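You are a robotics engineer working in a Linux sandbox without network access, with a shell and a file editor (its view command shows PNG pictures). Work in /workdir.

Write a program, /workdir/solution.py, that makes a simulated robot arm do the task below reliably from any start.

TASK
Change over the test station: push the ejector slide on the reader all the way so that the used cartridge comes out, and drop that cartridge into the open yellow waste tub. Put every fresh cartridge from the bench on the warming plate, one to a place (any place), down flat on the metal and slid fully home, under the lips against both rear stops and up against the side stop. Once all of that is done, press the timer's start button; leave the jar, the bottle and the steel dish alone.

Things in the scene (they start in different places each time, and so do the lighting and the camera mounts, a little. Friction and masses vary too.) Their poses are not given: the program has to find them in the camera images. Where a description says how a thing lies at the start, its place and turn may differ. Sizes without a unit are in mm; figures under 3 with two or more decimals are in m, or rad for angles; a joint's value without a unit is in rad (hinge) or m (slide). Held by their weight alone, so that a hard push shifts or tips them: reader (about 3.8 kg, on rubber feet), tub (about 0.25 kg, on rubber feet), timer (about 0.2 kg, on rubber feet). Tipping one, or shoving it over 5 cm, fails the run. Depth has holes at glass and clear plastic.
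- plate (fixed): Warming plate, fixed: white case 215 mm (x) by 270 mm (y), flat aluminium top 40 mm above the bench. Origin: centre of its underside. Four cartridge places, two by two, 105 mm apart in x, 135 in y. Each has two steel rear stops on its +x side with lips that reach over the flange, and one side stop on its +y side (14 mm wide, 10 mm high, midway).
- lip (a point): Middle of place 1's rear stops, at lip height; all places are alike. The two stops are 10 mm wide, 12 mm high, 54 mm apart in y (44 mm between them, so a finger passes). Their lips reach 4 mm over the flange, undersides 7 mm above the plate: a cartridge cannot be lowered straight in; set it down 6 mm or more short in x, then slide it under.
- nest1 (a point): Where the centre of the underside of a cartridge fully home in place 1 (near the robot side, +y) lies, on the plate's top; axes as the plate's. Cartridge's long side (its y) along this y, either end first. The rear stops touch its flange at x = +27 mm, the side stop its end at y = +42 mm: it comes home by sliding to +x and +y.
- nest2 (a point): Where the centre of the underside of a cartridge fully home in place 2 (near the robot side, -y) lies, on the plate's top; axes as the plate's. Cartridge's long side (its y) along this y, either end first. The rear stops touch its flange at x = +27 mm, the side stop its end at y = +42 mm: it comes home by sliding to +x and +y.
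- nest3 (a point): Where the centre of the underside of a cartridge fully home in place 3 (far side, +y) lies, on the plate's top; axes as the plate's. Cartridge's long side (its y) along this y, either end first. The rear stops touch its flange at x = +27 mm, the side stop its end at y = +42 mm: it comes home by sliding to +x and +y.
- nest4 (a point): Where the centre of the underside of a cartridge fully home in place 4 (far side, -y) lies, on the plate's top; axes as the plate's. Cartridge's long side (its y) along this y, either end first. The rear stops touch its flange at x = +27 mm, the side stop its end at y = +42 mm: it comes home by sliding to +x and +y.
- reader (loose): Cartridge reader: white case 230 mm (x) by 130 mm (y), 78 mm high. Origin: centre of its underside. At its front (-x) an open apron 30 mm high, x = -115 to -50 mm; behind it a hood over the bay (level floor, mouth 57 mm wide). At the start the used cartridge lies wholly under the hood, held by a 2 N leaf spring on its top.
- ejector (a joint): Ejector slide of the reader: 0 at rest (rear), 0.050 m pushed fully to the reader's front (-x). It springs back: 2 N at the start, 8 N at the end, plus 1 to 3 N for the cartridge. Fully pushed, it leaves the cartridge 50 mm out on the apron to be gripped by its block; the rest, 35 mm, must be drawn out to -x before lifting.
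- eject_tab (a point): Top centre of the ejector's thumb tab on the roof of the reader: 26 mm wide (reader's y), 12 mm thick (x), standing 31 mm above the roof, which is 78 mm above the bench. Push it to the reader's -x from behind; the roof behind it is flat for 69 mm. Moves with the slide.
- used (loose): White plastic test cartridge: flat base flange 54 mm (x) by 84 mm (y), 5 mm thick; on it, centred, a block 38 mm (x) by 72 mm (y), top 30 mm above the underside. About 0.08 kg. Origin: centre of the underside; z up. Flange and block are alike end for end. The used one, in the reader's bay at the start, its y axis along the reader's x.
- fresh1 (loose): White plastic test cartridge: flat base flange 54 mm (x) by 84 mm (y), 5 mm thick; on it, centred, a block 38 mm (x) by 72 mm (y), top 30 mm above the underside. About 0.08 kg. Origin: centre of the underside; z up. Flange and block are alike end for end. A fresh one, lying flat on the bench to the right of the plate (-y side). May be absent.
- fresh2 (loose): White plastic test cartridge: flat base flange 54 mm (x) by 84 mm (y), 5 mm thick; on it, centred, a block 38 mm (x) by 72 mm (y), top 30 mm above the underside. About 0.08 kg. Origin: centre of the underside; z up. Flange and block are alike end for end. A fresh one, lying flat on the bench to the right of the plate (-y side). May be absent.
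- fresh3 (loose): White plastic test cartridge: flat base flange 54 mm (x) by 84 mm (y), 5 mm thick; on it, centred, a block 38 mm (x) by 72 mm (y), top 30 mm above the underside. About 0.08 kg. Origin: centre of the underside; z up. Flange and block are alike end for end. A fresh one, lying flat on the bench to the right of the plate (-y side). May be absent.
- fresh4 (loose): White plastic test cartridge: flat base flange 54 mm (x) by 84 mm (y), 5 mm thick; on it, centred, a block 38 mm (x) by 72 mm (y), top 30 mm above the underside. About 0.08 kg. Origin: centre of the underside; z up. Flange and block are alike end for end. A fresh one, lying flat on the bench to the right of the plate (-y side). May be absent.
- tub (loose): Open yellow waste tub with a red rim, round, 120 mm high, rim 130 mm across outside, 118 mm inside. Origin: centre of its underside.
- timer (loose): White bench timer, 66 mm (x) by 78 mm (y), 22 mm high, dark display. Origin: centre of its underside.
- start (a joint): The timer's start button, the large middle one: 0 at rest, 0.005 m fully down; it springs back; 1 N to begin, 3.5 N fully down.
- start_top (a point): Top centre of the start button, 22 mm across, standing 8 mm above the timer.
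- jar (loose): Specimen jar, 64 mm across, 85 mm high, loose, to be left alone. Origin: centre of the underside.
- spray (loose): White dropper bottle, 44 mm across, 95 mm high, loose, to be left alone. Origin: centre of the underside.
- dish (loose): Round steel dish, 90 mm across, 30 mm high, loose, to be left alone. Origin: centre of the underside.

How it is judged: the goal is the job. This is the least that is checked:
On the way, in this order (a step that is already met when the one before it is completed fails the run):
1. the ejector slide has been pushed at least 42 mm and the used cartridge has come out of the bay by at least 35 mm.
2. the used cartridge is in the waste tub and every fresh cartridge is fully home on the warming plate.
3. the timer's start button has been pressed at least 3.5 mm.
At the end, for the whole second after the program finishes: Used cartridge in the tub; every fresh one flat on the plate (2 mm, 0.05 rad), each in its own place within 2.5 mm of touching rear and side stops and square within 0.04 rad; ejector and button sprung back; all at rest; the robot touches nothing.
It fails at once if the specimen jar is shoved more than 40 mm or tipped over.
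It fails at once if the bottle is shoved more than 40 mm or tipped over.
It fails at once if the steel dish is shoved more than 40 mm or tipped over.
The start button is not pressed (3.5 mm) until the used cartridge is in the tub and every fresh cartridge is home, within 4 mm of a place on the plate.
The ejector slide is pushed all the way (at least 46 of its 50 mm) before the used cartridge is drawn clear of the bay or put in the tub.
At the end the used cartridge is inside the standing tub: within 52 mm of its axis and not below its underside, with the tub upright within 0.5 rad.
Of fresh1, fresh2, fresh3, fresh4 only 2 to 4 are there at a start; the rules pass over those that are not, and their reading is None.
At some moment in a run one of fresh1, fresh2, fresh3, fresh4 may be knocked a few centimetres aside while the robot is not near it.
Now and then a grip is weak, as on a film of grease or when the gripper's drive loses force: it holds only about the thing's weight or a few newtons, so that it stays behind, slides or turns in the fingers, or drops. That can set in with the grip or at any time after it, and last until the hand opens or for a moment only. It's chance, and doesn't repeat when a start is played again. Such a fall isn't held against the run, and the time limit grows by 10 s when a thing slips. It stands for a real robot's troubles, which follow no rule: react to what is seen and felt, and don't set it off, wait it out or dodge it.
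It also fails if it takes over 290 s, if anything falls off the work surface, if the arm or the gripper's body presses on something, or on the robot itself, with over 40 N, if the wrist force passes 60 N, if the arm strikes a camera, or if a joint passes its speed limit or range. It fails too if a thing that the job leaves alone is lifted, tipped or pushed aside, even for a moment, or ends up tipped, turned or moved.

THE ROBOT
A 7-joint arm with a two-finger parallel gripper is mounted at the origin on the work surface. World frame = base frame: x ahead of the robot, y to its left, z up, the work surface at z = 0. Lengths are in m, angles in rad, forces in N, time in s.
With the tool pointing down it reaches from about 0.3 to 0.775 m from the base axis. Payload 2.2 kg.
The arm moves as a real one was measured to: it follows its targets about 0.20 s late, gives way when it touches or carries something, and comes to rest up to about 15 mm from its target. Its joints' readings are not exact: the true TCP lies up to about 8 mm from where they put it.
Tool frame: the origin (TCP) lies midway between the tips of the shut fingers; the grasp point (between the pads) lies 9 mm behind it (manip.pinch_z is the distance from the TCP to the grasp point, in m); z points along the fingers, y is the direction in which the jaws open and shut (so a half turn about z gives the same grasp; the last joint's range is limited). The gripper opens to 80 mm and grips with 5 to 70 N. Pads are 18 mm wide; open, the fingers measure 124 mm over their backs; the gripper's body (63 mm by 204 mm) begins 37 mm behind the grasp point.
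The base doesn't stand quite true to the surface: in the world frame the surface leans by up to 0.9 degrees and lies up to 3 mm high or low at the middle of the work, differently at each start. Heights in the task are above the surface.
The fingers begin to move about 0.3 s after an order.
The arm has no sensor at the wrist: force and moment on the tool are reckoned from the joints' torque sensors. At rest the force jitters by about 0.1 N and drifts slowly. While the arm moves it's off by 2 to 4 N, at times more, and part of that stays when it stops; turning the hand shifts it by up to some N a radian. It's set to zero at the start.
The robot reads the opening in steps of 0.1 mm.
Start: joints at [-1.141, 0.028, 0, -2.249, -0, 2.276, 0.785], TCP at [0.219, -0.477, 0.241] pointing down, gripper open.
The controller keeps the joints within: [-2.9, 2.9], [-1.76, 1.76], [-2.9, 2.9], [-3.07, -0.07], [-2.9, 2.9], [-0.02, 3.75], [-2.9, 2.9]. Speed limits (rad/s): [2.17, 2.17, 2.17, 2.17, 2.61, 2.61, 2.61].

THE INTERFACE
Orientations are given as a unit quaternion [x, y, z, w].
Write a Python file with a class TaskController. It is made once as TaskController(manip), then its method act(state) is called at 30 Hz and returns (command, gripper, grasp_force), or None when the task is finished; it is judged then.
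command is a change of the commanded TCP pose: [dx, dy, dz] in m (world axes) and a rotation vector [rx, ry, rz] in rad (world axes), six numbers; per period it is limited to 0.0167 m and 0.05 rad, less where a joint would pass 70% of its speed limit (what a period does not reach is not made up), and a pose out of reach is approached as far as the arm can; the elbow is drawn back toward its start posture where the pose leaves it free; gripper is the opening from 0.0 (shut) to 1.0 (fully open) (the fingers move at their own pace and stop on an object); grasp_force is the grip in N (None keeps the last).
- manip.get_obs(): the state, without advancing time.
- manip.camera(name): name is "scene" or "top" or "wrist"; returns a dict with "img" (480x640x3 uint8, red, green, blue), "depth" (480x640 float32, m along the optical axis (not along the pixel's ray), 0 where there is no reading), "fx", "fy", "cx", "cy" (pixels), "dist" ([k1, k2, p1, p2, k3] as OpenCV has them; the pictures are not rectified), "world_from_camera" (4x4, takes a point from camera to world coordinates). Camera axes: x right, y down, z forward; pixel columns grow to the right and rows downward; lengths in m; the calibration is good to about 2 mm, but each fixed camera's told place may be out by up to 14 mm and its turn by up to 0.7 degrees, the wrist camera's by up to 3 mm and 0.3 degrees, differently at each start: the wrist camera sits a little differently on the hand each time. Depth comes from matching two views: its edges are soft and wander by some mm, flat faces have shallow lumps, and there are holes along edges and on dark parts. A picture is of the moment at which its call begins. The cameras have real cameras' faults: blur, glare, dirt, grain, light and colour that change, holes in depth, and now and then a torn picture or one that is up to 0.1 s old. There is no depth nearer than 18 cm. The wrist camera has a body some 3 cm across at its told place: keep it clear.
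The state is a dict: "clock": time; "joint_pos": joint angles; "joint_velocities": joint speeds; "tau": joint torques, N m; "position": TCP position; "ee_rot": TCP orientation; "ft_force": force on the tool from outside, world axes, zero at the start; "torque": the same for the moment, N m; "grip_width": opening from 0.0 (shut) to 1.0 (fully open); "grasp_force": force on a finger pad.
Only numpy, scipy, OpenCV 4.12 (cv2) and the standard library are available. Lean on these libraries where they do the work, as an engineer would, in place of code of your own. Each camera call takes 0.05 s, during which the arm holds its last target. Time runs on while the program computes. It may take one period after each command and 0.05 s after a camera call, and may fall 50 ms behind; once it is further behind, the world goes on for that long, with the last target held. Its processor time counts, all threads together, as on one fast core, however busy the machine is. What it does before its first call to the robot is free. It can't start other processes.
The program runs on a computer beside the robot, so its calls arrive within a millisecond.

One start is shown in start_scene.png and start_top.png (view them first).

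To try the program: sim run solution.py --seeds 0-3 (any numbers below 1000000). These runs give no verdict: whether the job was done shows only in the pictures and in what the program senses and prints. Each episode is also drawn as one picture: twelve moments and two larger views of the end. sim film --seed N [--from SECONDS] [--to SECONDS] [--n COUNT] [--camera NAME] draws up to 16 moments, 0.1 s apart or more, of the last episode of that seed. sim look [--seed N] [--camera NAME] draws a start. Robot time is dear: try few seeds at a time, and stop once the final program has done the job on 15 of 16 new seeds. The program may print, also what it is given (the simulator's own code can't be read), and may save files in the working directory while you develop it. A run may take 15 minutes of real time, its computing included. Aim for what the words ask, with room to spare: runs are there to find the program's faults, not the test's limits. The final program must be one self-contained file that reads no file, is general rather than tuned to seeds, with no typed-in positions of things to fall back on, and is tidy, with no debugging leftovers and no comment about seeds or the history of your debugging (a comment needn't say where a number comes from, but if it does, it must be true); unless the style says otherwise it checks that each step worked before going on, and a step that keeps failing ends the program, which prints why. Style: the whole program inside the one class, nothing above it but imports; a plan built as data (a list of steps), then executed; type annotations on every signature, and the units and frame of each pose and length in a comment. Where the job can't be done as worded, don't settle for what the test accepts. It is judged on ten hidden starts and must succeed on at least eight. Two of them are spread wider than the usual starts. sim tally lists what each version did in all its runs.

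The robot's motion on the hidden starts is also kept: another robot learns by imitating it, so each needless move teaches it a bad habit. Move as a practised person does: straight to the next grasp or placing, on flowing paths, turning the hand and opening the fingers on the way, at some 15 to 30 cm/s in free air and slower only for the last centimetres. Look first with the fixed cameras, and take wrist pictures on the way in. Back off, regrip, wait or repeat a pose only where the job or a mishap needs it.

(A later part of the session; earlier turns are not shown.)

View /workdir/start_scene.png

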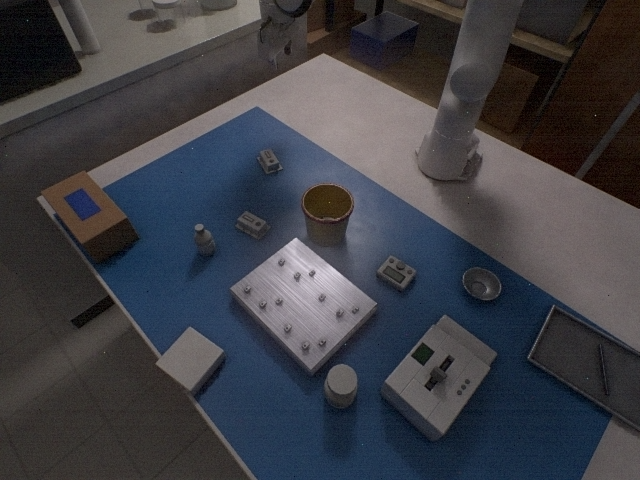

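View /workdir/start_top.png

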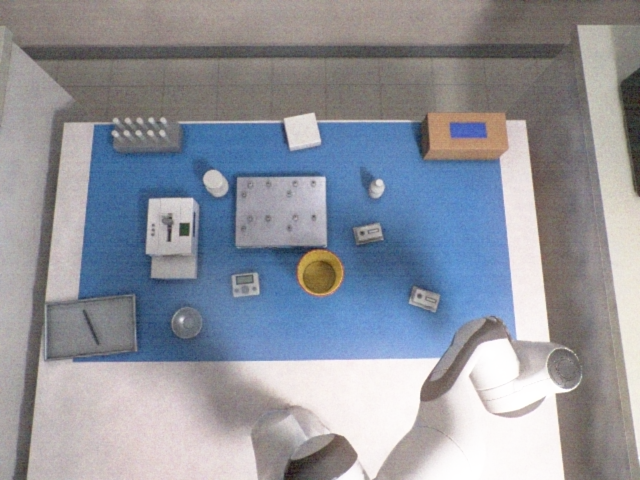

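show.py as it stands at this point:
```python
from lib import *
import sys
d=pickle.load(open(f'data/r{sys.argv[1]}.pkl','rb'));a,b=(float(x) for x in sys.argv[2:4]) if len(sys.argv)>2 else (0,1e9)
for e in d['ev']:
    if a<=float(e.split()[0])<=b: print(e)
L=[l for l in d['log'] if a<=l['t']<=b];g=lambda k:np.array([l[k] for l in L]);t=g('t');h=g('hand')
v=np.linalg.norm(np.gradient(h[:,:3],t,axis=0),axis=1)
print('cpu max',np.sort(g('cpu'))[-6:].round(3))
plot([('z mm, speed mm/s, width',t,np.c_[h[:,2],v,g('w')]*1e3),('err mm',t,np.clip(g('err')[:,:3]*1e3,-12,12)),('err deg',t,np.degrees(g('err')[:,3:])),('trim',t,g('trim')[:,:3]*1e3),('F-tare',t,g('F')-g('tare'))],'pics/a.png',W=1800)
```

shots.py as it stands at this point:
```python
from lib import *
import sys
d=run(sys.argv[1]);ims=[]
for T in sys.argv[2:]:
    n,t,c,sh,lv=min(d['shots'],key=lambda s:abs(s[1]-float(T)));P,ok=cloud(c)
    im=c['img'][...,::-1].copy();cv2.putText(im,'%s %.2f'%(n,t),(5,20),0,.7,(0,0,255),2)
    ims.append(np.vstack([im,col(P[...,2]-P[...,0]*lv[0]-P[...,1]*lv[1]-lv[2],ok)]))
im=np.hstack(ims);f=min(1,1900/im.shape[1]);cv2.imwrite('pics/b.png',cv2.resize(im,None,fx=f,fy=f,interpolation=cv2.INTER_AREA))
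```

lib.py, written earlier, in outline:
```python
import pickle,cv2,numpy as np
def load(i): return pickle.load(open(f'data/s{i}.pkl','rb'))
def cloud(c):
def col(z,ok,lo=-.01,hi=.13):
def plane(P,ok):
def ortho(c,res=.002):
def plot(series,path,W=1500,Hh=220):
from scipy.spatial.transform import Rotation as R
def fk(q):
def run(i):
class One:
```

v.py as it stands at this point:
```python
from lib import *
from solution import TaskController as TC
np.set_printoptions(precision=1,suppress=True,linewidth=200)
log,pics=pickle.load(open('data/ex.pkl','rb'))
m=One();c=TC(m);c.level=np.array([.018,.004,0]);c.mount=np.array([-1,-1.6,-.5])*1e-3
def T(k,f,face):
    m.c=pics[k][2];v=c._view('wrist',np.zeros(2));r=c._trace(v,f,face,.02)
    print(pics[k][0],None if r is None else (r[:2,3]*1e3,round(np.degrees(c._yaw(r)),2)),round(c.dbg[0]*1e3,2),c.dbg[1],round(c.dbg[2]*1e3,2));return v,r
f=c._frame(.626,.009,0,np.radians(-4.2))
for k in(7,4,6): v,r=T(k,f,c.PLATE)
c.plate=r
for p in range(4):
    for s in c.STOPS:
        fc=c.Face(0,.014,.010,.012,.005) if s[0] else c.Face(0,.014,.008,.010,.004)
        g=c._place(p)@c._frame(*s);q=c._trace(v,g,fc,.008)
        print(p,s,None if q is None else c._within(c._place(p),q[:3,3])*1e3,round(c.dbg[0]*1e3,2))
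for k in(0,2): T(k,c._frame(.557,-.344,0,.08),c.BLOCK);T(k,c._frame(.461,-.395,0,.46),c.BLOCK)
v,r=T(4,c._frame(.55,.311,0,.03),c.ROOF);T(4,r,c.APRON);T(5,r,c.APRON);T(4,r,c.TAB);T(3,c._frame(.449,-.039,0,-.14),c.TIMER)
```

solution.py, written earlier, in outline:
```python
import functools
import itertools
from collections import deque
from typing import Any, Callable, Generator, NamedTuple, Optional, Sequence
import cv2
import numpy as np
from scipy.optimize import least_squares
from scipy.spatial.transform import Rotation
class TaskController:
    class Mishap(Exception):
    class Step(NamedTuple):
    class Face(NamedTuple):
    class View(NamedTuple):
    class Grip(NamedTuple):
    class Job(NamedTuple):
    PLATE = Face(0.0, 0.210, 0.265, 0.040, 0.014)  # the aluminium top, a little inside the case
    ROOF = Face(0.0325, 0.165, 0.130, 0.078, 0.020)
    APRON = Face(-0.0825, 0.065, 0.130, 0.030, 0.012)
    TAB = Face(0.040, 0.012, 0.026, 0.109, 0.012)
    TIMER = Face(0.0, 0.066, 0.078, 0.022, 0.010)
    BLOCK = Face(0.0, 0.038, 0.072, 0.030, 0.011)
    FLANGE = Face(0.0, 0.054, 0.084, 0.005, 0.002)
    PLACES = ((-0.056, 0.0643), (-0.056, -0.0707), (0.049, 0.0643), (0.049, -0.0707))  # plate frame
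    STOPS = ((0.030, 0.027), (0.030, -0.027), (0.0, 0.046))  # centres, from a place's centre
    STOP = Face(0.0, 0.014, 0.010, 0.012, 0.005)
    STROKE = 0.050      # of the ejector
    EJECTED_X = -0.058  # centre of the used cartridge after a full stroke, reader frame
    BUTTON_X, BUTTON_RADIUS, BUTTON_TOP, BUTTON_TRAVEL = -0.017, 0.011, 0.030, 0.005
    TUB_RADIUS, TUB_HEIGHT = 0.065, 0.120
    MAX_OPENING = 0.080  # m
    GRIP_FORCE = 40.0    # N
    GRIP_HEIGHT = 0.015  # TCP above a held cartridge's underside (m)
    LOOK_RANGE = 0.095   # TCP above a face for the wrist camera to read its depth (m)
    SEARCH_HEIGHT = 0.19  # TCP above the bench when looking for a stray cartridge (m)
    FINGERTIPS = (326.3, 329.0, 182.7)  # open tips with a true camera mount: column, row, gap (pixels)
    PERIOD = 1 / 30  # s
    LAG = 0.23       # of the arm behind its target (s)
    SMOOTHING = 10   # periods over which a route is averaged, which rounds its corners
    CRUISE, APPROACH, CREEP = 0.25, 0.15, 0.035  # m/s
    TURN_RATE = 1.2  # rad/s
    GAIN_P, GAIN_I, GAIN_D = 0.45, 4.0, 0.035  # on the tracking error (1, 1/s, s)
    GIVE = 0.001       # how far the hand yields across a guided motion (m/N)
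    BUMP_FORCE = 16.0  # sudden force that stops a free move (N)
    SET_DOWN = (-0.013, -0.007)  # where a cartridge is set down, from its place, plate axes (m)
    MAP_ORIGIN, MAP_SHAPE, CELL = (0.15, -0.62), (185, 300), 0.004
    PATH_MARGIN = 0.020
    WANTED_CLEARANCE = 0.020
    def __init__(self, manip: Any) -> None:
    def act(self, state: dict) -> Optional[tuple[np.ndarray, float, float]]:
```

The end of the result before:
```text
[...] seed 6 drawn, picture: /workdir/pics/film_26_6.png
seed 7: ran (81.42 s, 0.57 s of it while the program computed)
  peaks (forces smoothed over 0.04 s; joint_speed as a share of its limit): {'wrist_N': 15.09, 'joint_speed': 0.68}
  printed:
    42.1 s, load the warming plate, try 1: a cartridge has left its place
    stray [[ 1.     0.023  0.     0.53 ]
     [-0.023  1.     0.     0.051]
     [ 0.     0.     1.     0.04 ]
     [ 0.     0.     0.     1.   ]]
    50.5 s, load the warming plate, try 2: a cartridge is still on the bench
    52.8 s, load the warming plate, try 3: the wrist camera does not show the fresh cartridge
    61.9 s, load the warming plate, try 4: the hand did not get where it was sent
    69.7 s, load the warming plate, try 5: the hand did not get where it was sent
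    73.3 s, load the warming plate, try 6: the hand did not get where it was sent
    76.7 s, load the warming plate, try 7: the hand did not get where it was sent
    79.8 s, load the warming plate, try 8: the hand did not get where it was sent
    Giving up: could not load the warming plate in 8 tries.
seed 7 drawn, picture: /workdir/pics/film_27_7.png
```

```bash
cd /workdir; python3 show.py 6 40 65; python3 shots.py 7 41.9 42.0 ; cat > v.py <<'E'
from lib import *
from solution import TaskController as TC
np.set_printoptions(precision=1,suppress=True,linewidth=200)
for s in(4,5,6,7):
    d=run(s);m=One();c=TC(m);c.__dict__.update(d['obj']);V=[]
    for n,t,sh,shift,lv in [q for q in d['shots'] if q[0]!='wrist' and q[1]>5][:2]:
        m.c=sh;c.level=lv;V.append(c._view(n,c.fixed_shift[n]));print(n,t)
    print(s,[f[:2,3]*1e3 for f in c._bench_cartridges(V)],c.plate[:2,3]*1e3,c.tub[:2,3]*1e3)
    for p in c.filled: print(p,[100*np.mean(c._relief(v,c._place(p),c.BLOCK)<-.018) for v in V],[np.nanmedian(c._relief(v,c._place(p),c.BLOCK))*1e3 for v in V])
E
python3 v.py
```

View /workdir/pics/b.png

View /workdir/pics/film_26_6.png

```text
40.31 < _let_go [574.6  83.   54.7] F [-2.6 -0.8  1.4] w 43.7
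40.31 > _check_home 0
41.17   trace PLATE [-0.1 -0.7] 0.0 z 6.8 h [561.  92. 156.]
41.17   see_plate [ 1.1 -0.1]
41.17   trace BLOCK [-0.4 -0.5] -0.3 z 6.6 h [561.  92. 156.]
41.17 < _check_home [560.6  92.3 155.6] F [ 0.4 -0.6 -0.1] w 53.9
41.39   trace BLOCK [ 0.9 -0.3] 5.7 z 5.9 h [542.  99. 187.]
41.39   trace BLOCK None h [542.  99. 187.]
41.39 > _back_off
41.39 < _back_off [541.7  99.2 187.2] F [ 0.2 -0.4  1.5] w 53.9
43.59 > _back_off
44.16 < _back_off [474.6 -32.6 154.8] F [-0.9 -0.1 -2.7] w 61.9
44.16 > _recover
52.66 !! _recover the hand did not get where it was sent
52.66 > _back_off
52.66 < _back_off [-86.6 108.3 308. ] F [-0.  0.  0.] w 80.0
52.66 > _recover
60.42 !! _recover the hand did not get where it was sent
60.42 > _back_off
60.42 < _back_off [686.5 -23.3 309.4] F [ 0.2  0.  -0. ] w 80.0
60.42 > _recover
64.06 !! _recover the hand did not get where it was sent
64.06 > _back_off
64.06 < _back_off [616.  -23.3 270.3] F [-0.1  0.  -0.1] w 80.0
64.06 > _recover
cpu max [0.032 0.034 0.035 0.048 0.057 0.066]
top 40.0833
scene 40.1667
4 [] [643.9  24.3] [408. 134.]
1 [np.float64(0.0), np.float64(0.0)] [np.float64(0.1869130134582453), np.float64(260.2379250526428)]
3 [np.float64(1.0), np.float64(0.0)] [np.float64(0.7631111145019465), np.float64(223.4858202934265)]
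2 [np.float64(0.0), np.float64(0.0)] [np.float64(360.2370846271515), np.float64(0.27432322502135564)]
top 37.8167
scene 37.9
5 [] [637.8  17.6] [424. -98.]
0 [np.float64(0.0), np.float64(0.0)] [np.float64(454.2539048194885), np.float64(-0.055975914001471505)]
3 [np.float64(0.0), np.float64(0.0)] [np.float64(360.52738904953003), np.float64(-0.7712018489837713)]
top 41.225
scene 41.3083
6 [array([434.5, -23.3])] [629.   18.6] [432. -26.]
2 [np.float64(0.0), np.float64(0.0)] [np.float64(-0.7192564010620184), np.float64(-1.0797750949859686)]
3 [np.float64(0.0), np.float64(0.0)] [np.float64(-0.9640526771545477), np.float64(-0.580884218215949)]
0 [np.float64(0.0), np.float64(0.0)] [np.float64(1.6918110847473078), np.float64(-0.12243509292603205)]
top 41.9583
scene 42.0417
7 [] [628.4   4.2] [426. -84.]
1 [np.float64(0.0), np.float64(0.0)] [np.float64(2.6853013038635187), np.float64(-1.6493570804596014)]
3 [np.float64(0.0), np.float64(0.0)] [np.float64(362.5268864631653), np.float64(-1.2774240970611639)]
0 [np.float64(0.0), np.float64(100.0)] [np.float64(459.59543466567993), np.float64(-28.647429943084724)]
```

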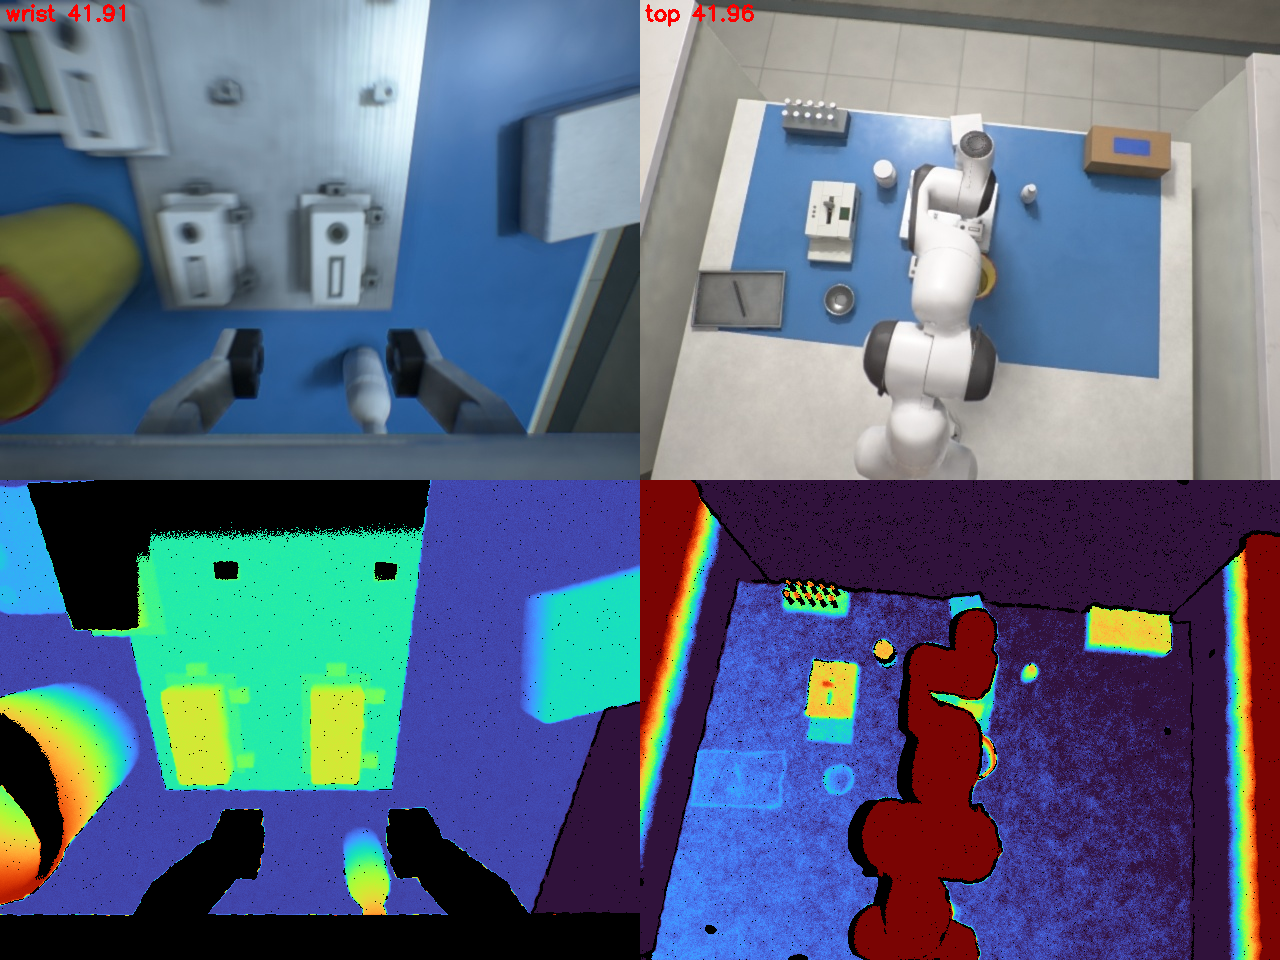

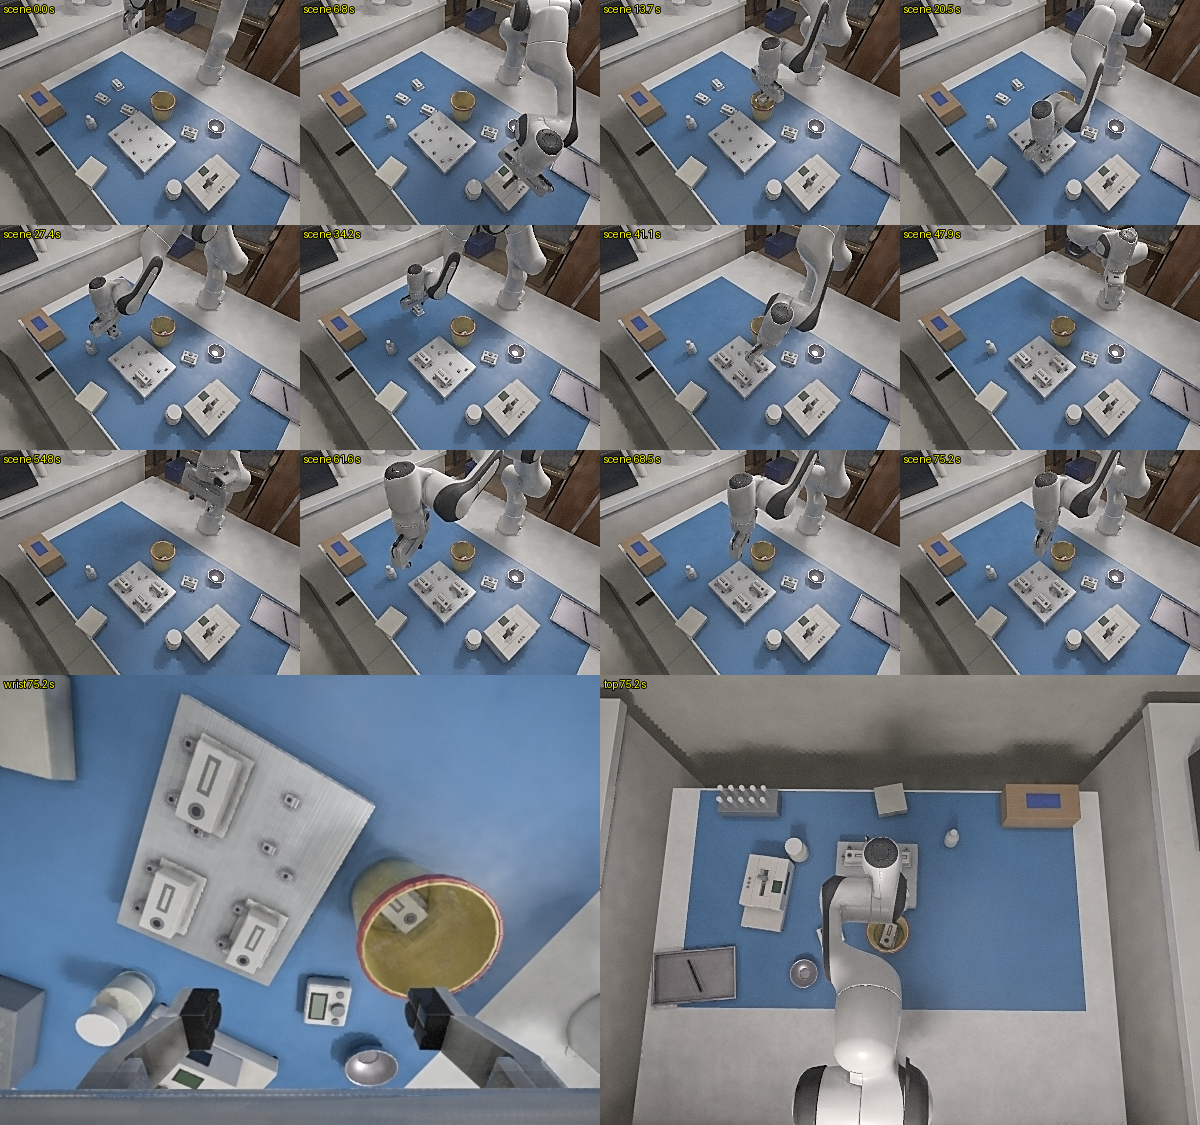

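```bash
cd /workdir; cat > v.py <<'E'
from lib import *
from solution import TaskController as TC
np.set_printoptions(precision=1,suppress=True,linewidth=200)
def meas(c,v,plate,p):
    home=plate@c._frame(*c.PLACES[p],.04);r=c._trace(v,home,c.BLOCK)
    if r is None: return None
    offs=[(q-g)[:2,3] for s in c.STOPS[:2] if (q:=c._trace(v,(g:=home@c._frame(*s)),c.STOP,.009)) is not None]
    a=c._within(home,r[:3,3])[:2]*1e3
    return a,(a-np.mean(offs,0)@home[:2,:2]*1e3) if offs else None,round(float(c._yaw(np.linalg.inv(home)@r)),3)
for s in(1,2,3,4,5,6,7):
    d=run(s);m=One();c=TC(m);c.__dict__.update(d['obj']);print('seed',s)
    for n,t,sh,shift,lv in [q for q in d['shots'] if q[0]!='wrist' and q[1]>5][:2]:
        m.c=sh;c.level=lv;v=c._view(n,c.fixed_shift[n]);pl=c._trace(v,c.plate,c.PLATE)
        print(' ',n,None if pl is None else [(lambda q:q and (q[0],q[2]))(meas(c,v,pl,p)) for p in c.filled])
    for e in d['ev']:
        if '< _check_home' in e:
            t=float(e.split()[0]);n,t,sh,shift,lv=min(d['shots'],key=lambda q:abs(q[1]-t+.02));l=min(d['log'],key=lambda l:abs(l['t']-t))
            m.c=sh;c.level=lv;c.slope=lv[:2];c.shift=shift;c.state={'position':l['hand'][:3]};c._hand=lambda:l['hand'];v=c._view('wrist',shift);pl=c._see_plate(v)
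            print('  wrist',[(p,meas(c,v,pl,p)) for p in c.filled if meas(c,v,pl,p)])
E
python3 v.py | sed 's/array//g'; python3 show.py 5 9 16 | head -30
```

```text
seed 1
  wrist [(2, (([-0.2, -0.5]), ([ 0. , -0.7]), -0.009))]
  wrist [(2, (([-0.5,  0. ]), ([-1.3, -0.6]), -0.005)), (3, (([ 0., -0.]), ([ 0.1, -0.2]), 0.002))]
seed 2
  wrist [(2, (([-0.6, -0.7]), ([-0.5, -0.7]), -0.012))]
  wrist [(2, (([-1.1, -0.7]), ([-0.8, -0.9]), 0.013)), (3, (([-0.6, -0.4]), ([-0.5, -0.4]), 0.007))]
  wrist [(2, (([-0.8, -0.8]), ([-0.7, -0.2]), -0.01)), (0, (([-0.2, -0.8]), ([-0.3, -0.7]), 0.002))]
  wrist [(0, (([ 0.2, -0.7]), ([ 0.4, -0.8]), 0.001)), (1, (([0.4, 0. ]), ([0.3, 0.3]), -0.003))]
seed 3
  wrist [(2, (([-0.7, -0.7]), ([-0.9, -0.7]), 0.006))]
  wrist [(1, (([-0.6, -1.1]), ([-0.6, -0.7]), 0.005))]
  wrist [(1, (([-0.3,  0.7]), ([-0.4,  0.7]), -0.004)), (0, (([-0.3,  0.1]), ([-0.3,  0.1]), 0.001))]
  wrist [(1, (([0.1, 0.9]), ([0. , 0.8]), 0.008)), (3, (([-0.6,  0.3]), ([-0.5,  0.3]), -0.008))]
seed 4
  top [(([0.4, 1.3]), -0.039), (([-1.4, -0.6]), 0.018), None]
  scene [None, None, (([ 0.2, -0.3]), 0.01)]
  wrist [(1, (([-0.3,  0. ]), ([-0.2,  0. ]), -0.0))]
  wrist [(1, (([ 0.6, -0. ]), ([ 0.9, -0.1]), 0.004)), (3, (([0.6, 0.1]), ([0.4, 0.2]), 0.002))]
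  wrist [(1, (([0.6, 1.1]), ([1.5, 1.7]), 0.046)), (3, (([-0.2,  0.8]), ([-0.3,  1.1]), -0.016)), (2, (([-0.1,  0.4]), ([-0.1,  0.5]), 0.0))]
seed 5
  top None
  scene [(([-0.3, -0.9]), -0.048), (([0.6, 0.4]), 0.034)]
  wrist [(0, (([-0.9,  0.2]), ([-0.7,  0.2]), -0.023))]
  wrist [(3, (([-0.7,  0.3]), ([-0.9,  0.4]), 0.01))]
seed 6
  top [(([1.8, 0.1]), 0.007), (([ 1.4, -2.9]), 0.115), (([ 4.8, -1.5]), -0.081)]
  scene [(([ 1.5, -0.4]), -0.007), (([ 0.7, -1.2]), -0.019), (([-0.4, -0.6]), -0.045)]
  wrist [(2, (([-0.2, -0.9]), ([-0., -1.]), 0.002))]
  wrist [(2, (([-0.4, -0.3]), ([-0.7, -1.3]), 0.004)), (3, (([-0.1, -0.4]), ([-0.7, -0.5]), 0.005))]
  wrist [(2, (([-0.5, -0.4]), ([0.1, 0. ]), 0.002)), (3, (([-0.8,  0.1]), ([-0.7,  0.7]), -0.006)), (0, (([-0.7, -0.7]), ([-0.7, -0.5]), -0.007))]
seed 7
  top None
  scene [(([ 1.4, -0.1]), -0.01), (([ 1.6, -1. ]), 0.048), None]
  wrist [(0, (([-0.5, -0.7]), ([-0.2, -0.8]), 0.002))]
  wrist [(1, (([-0.6, -0.2]), ([-1.,  0.]), -0.006)), (0, (([-0.8, -0.2]), ([-0.7, -0.6]), 0.004))]
  wrist [(1, (([-0. ,  0.4]), ([0. , 0.3]), 0.008)), (3, (([-0.8,  0.7]), ([-0.7,  0.6]), -0.0))]
  wrist [(1, (([-0.8,  0.5]), ([-1.3,  0.4]), -0.003)), (3, (([-1. ,  0.3]), ([-1. ,  0.4]), -0.023)), (0, (([-0.7,  0.2]), ([-0.7,  0.2]), -0.001))]
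9.97 < _grasp [485.  335.6  44.3] F [ 0.  -0.7  0.9] w 37.7
10.88 !! _discard the cartridge slipped out of the grip
10.88 > _back_off
12.81 < _back_off [450.4 347.5 152.5] F [-1.8 -0.2  0.2] w 61.9
12.81 > _discard
12.81 > _recover
13.01   trace BLOCK [1.3 1.4] 0.2 z 11.0 h [448. 345. 176.]
13.01   trace BLOCK [1.4 1.2] 0.7 z 11.0 h [448. 345. 176.]
13.28   trace BLOCK [-1.9  0.9] 0.0 z 11.1 h [446. 344. 192.]
13.28 < _recover [446.  344.3 190.4] F [ 0.  -0.8 -1. ] w 75.2
13.28 > _grasp 0.038 0.0
15.30 < _grasp [482.7 336.4  45.1] F [-2.7  0.   1.5] w 37.4
cpu max [0.002 0.002 0.004 0.01  0.155 0.42 ]
```

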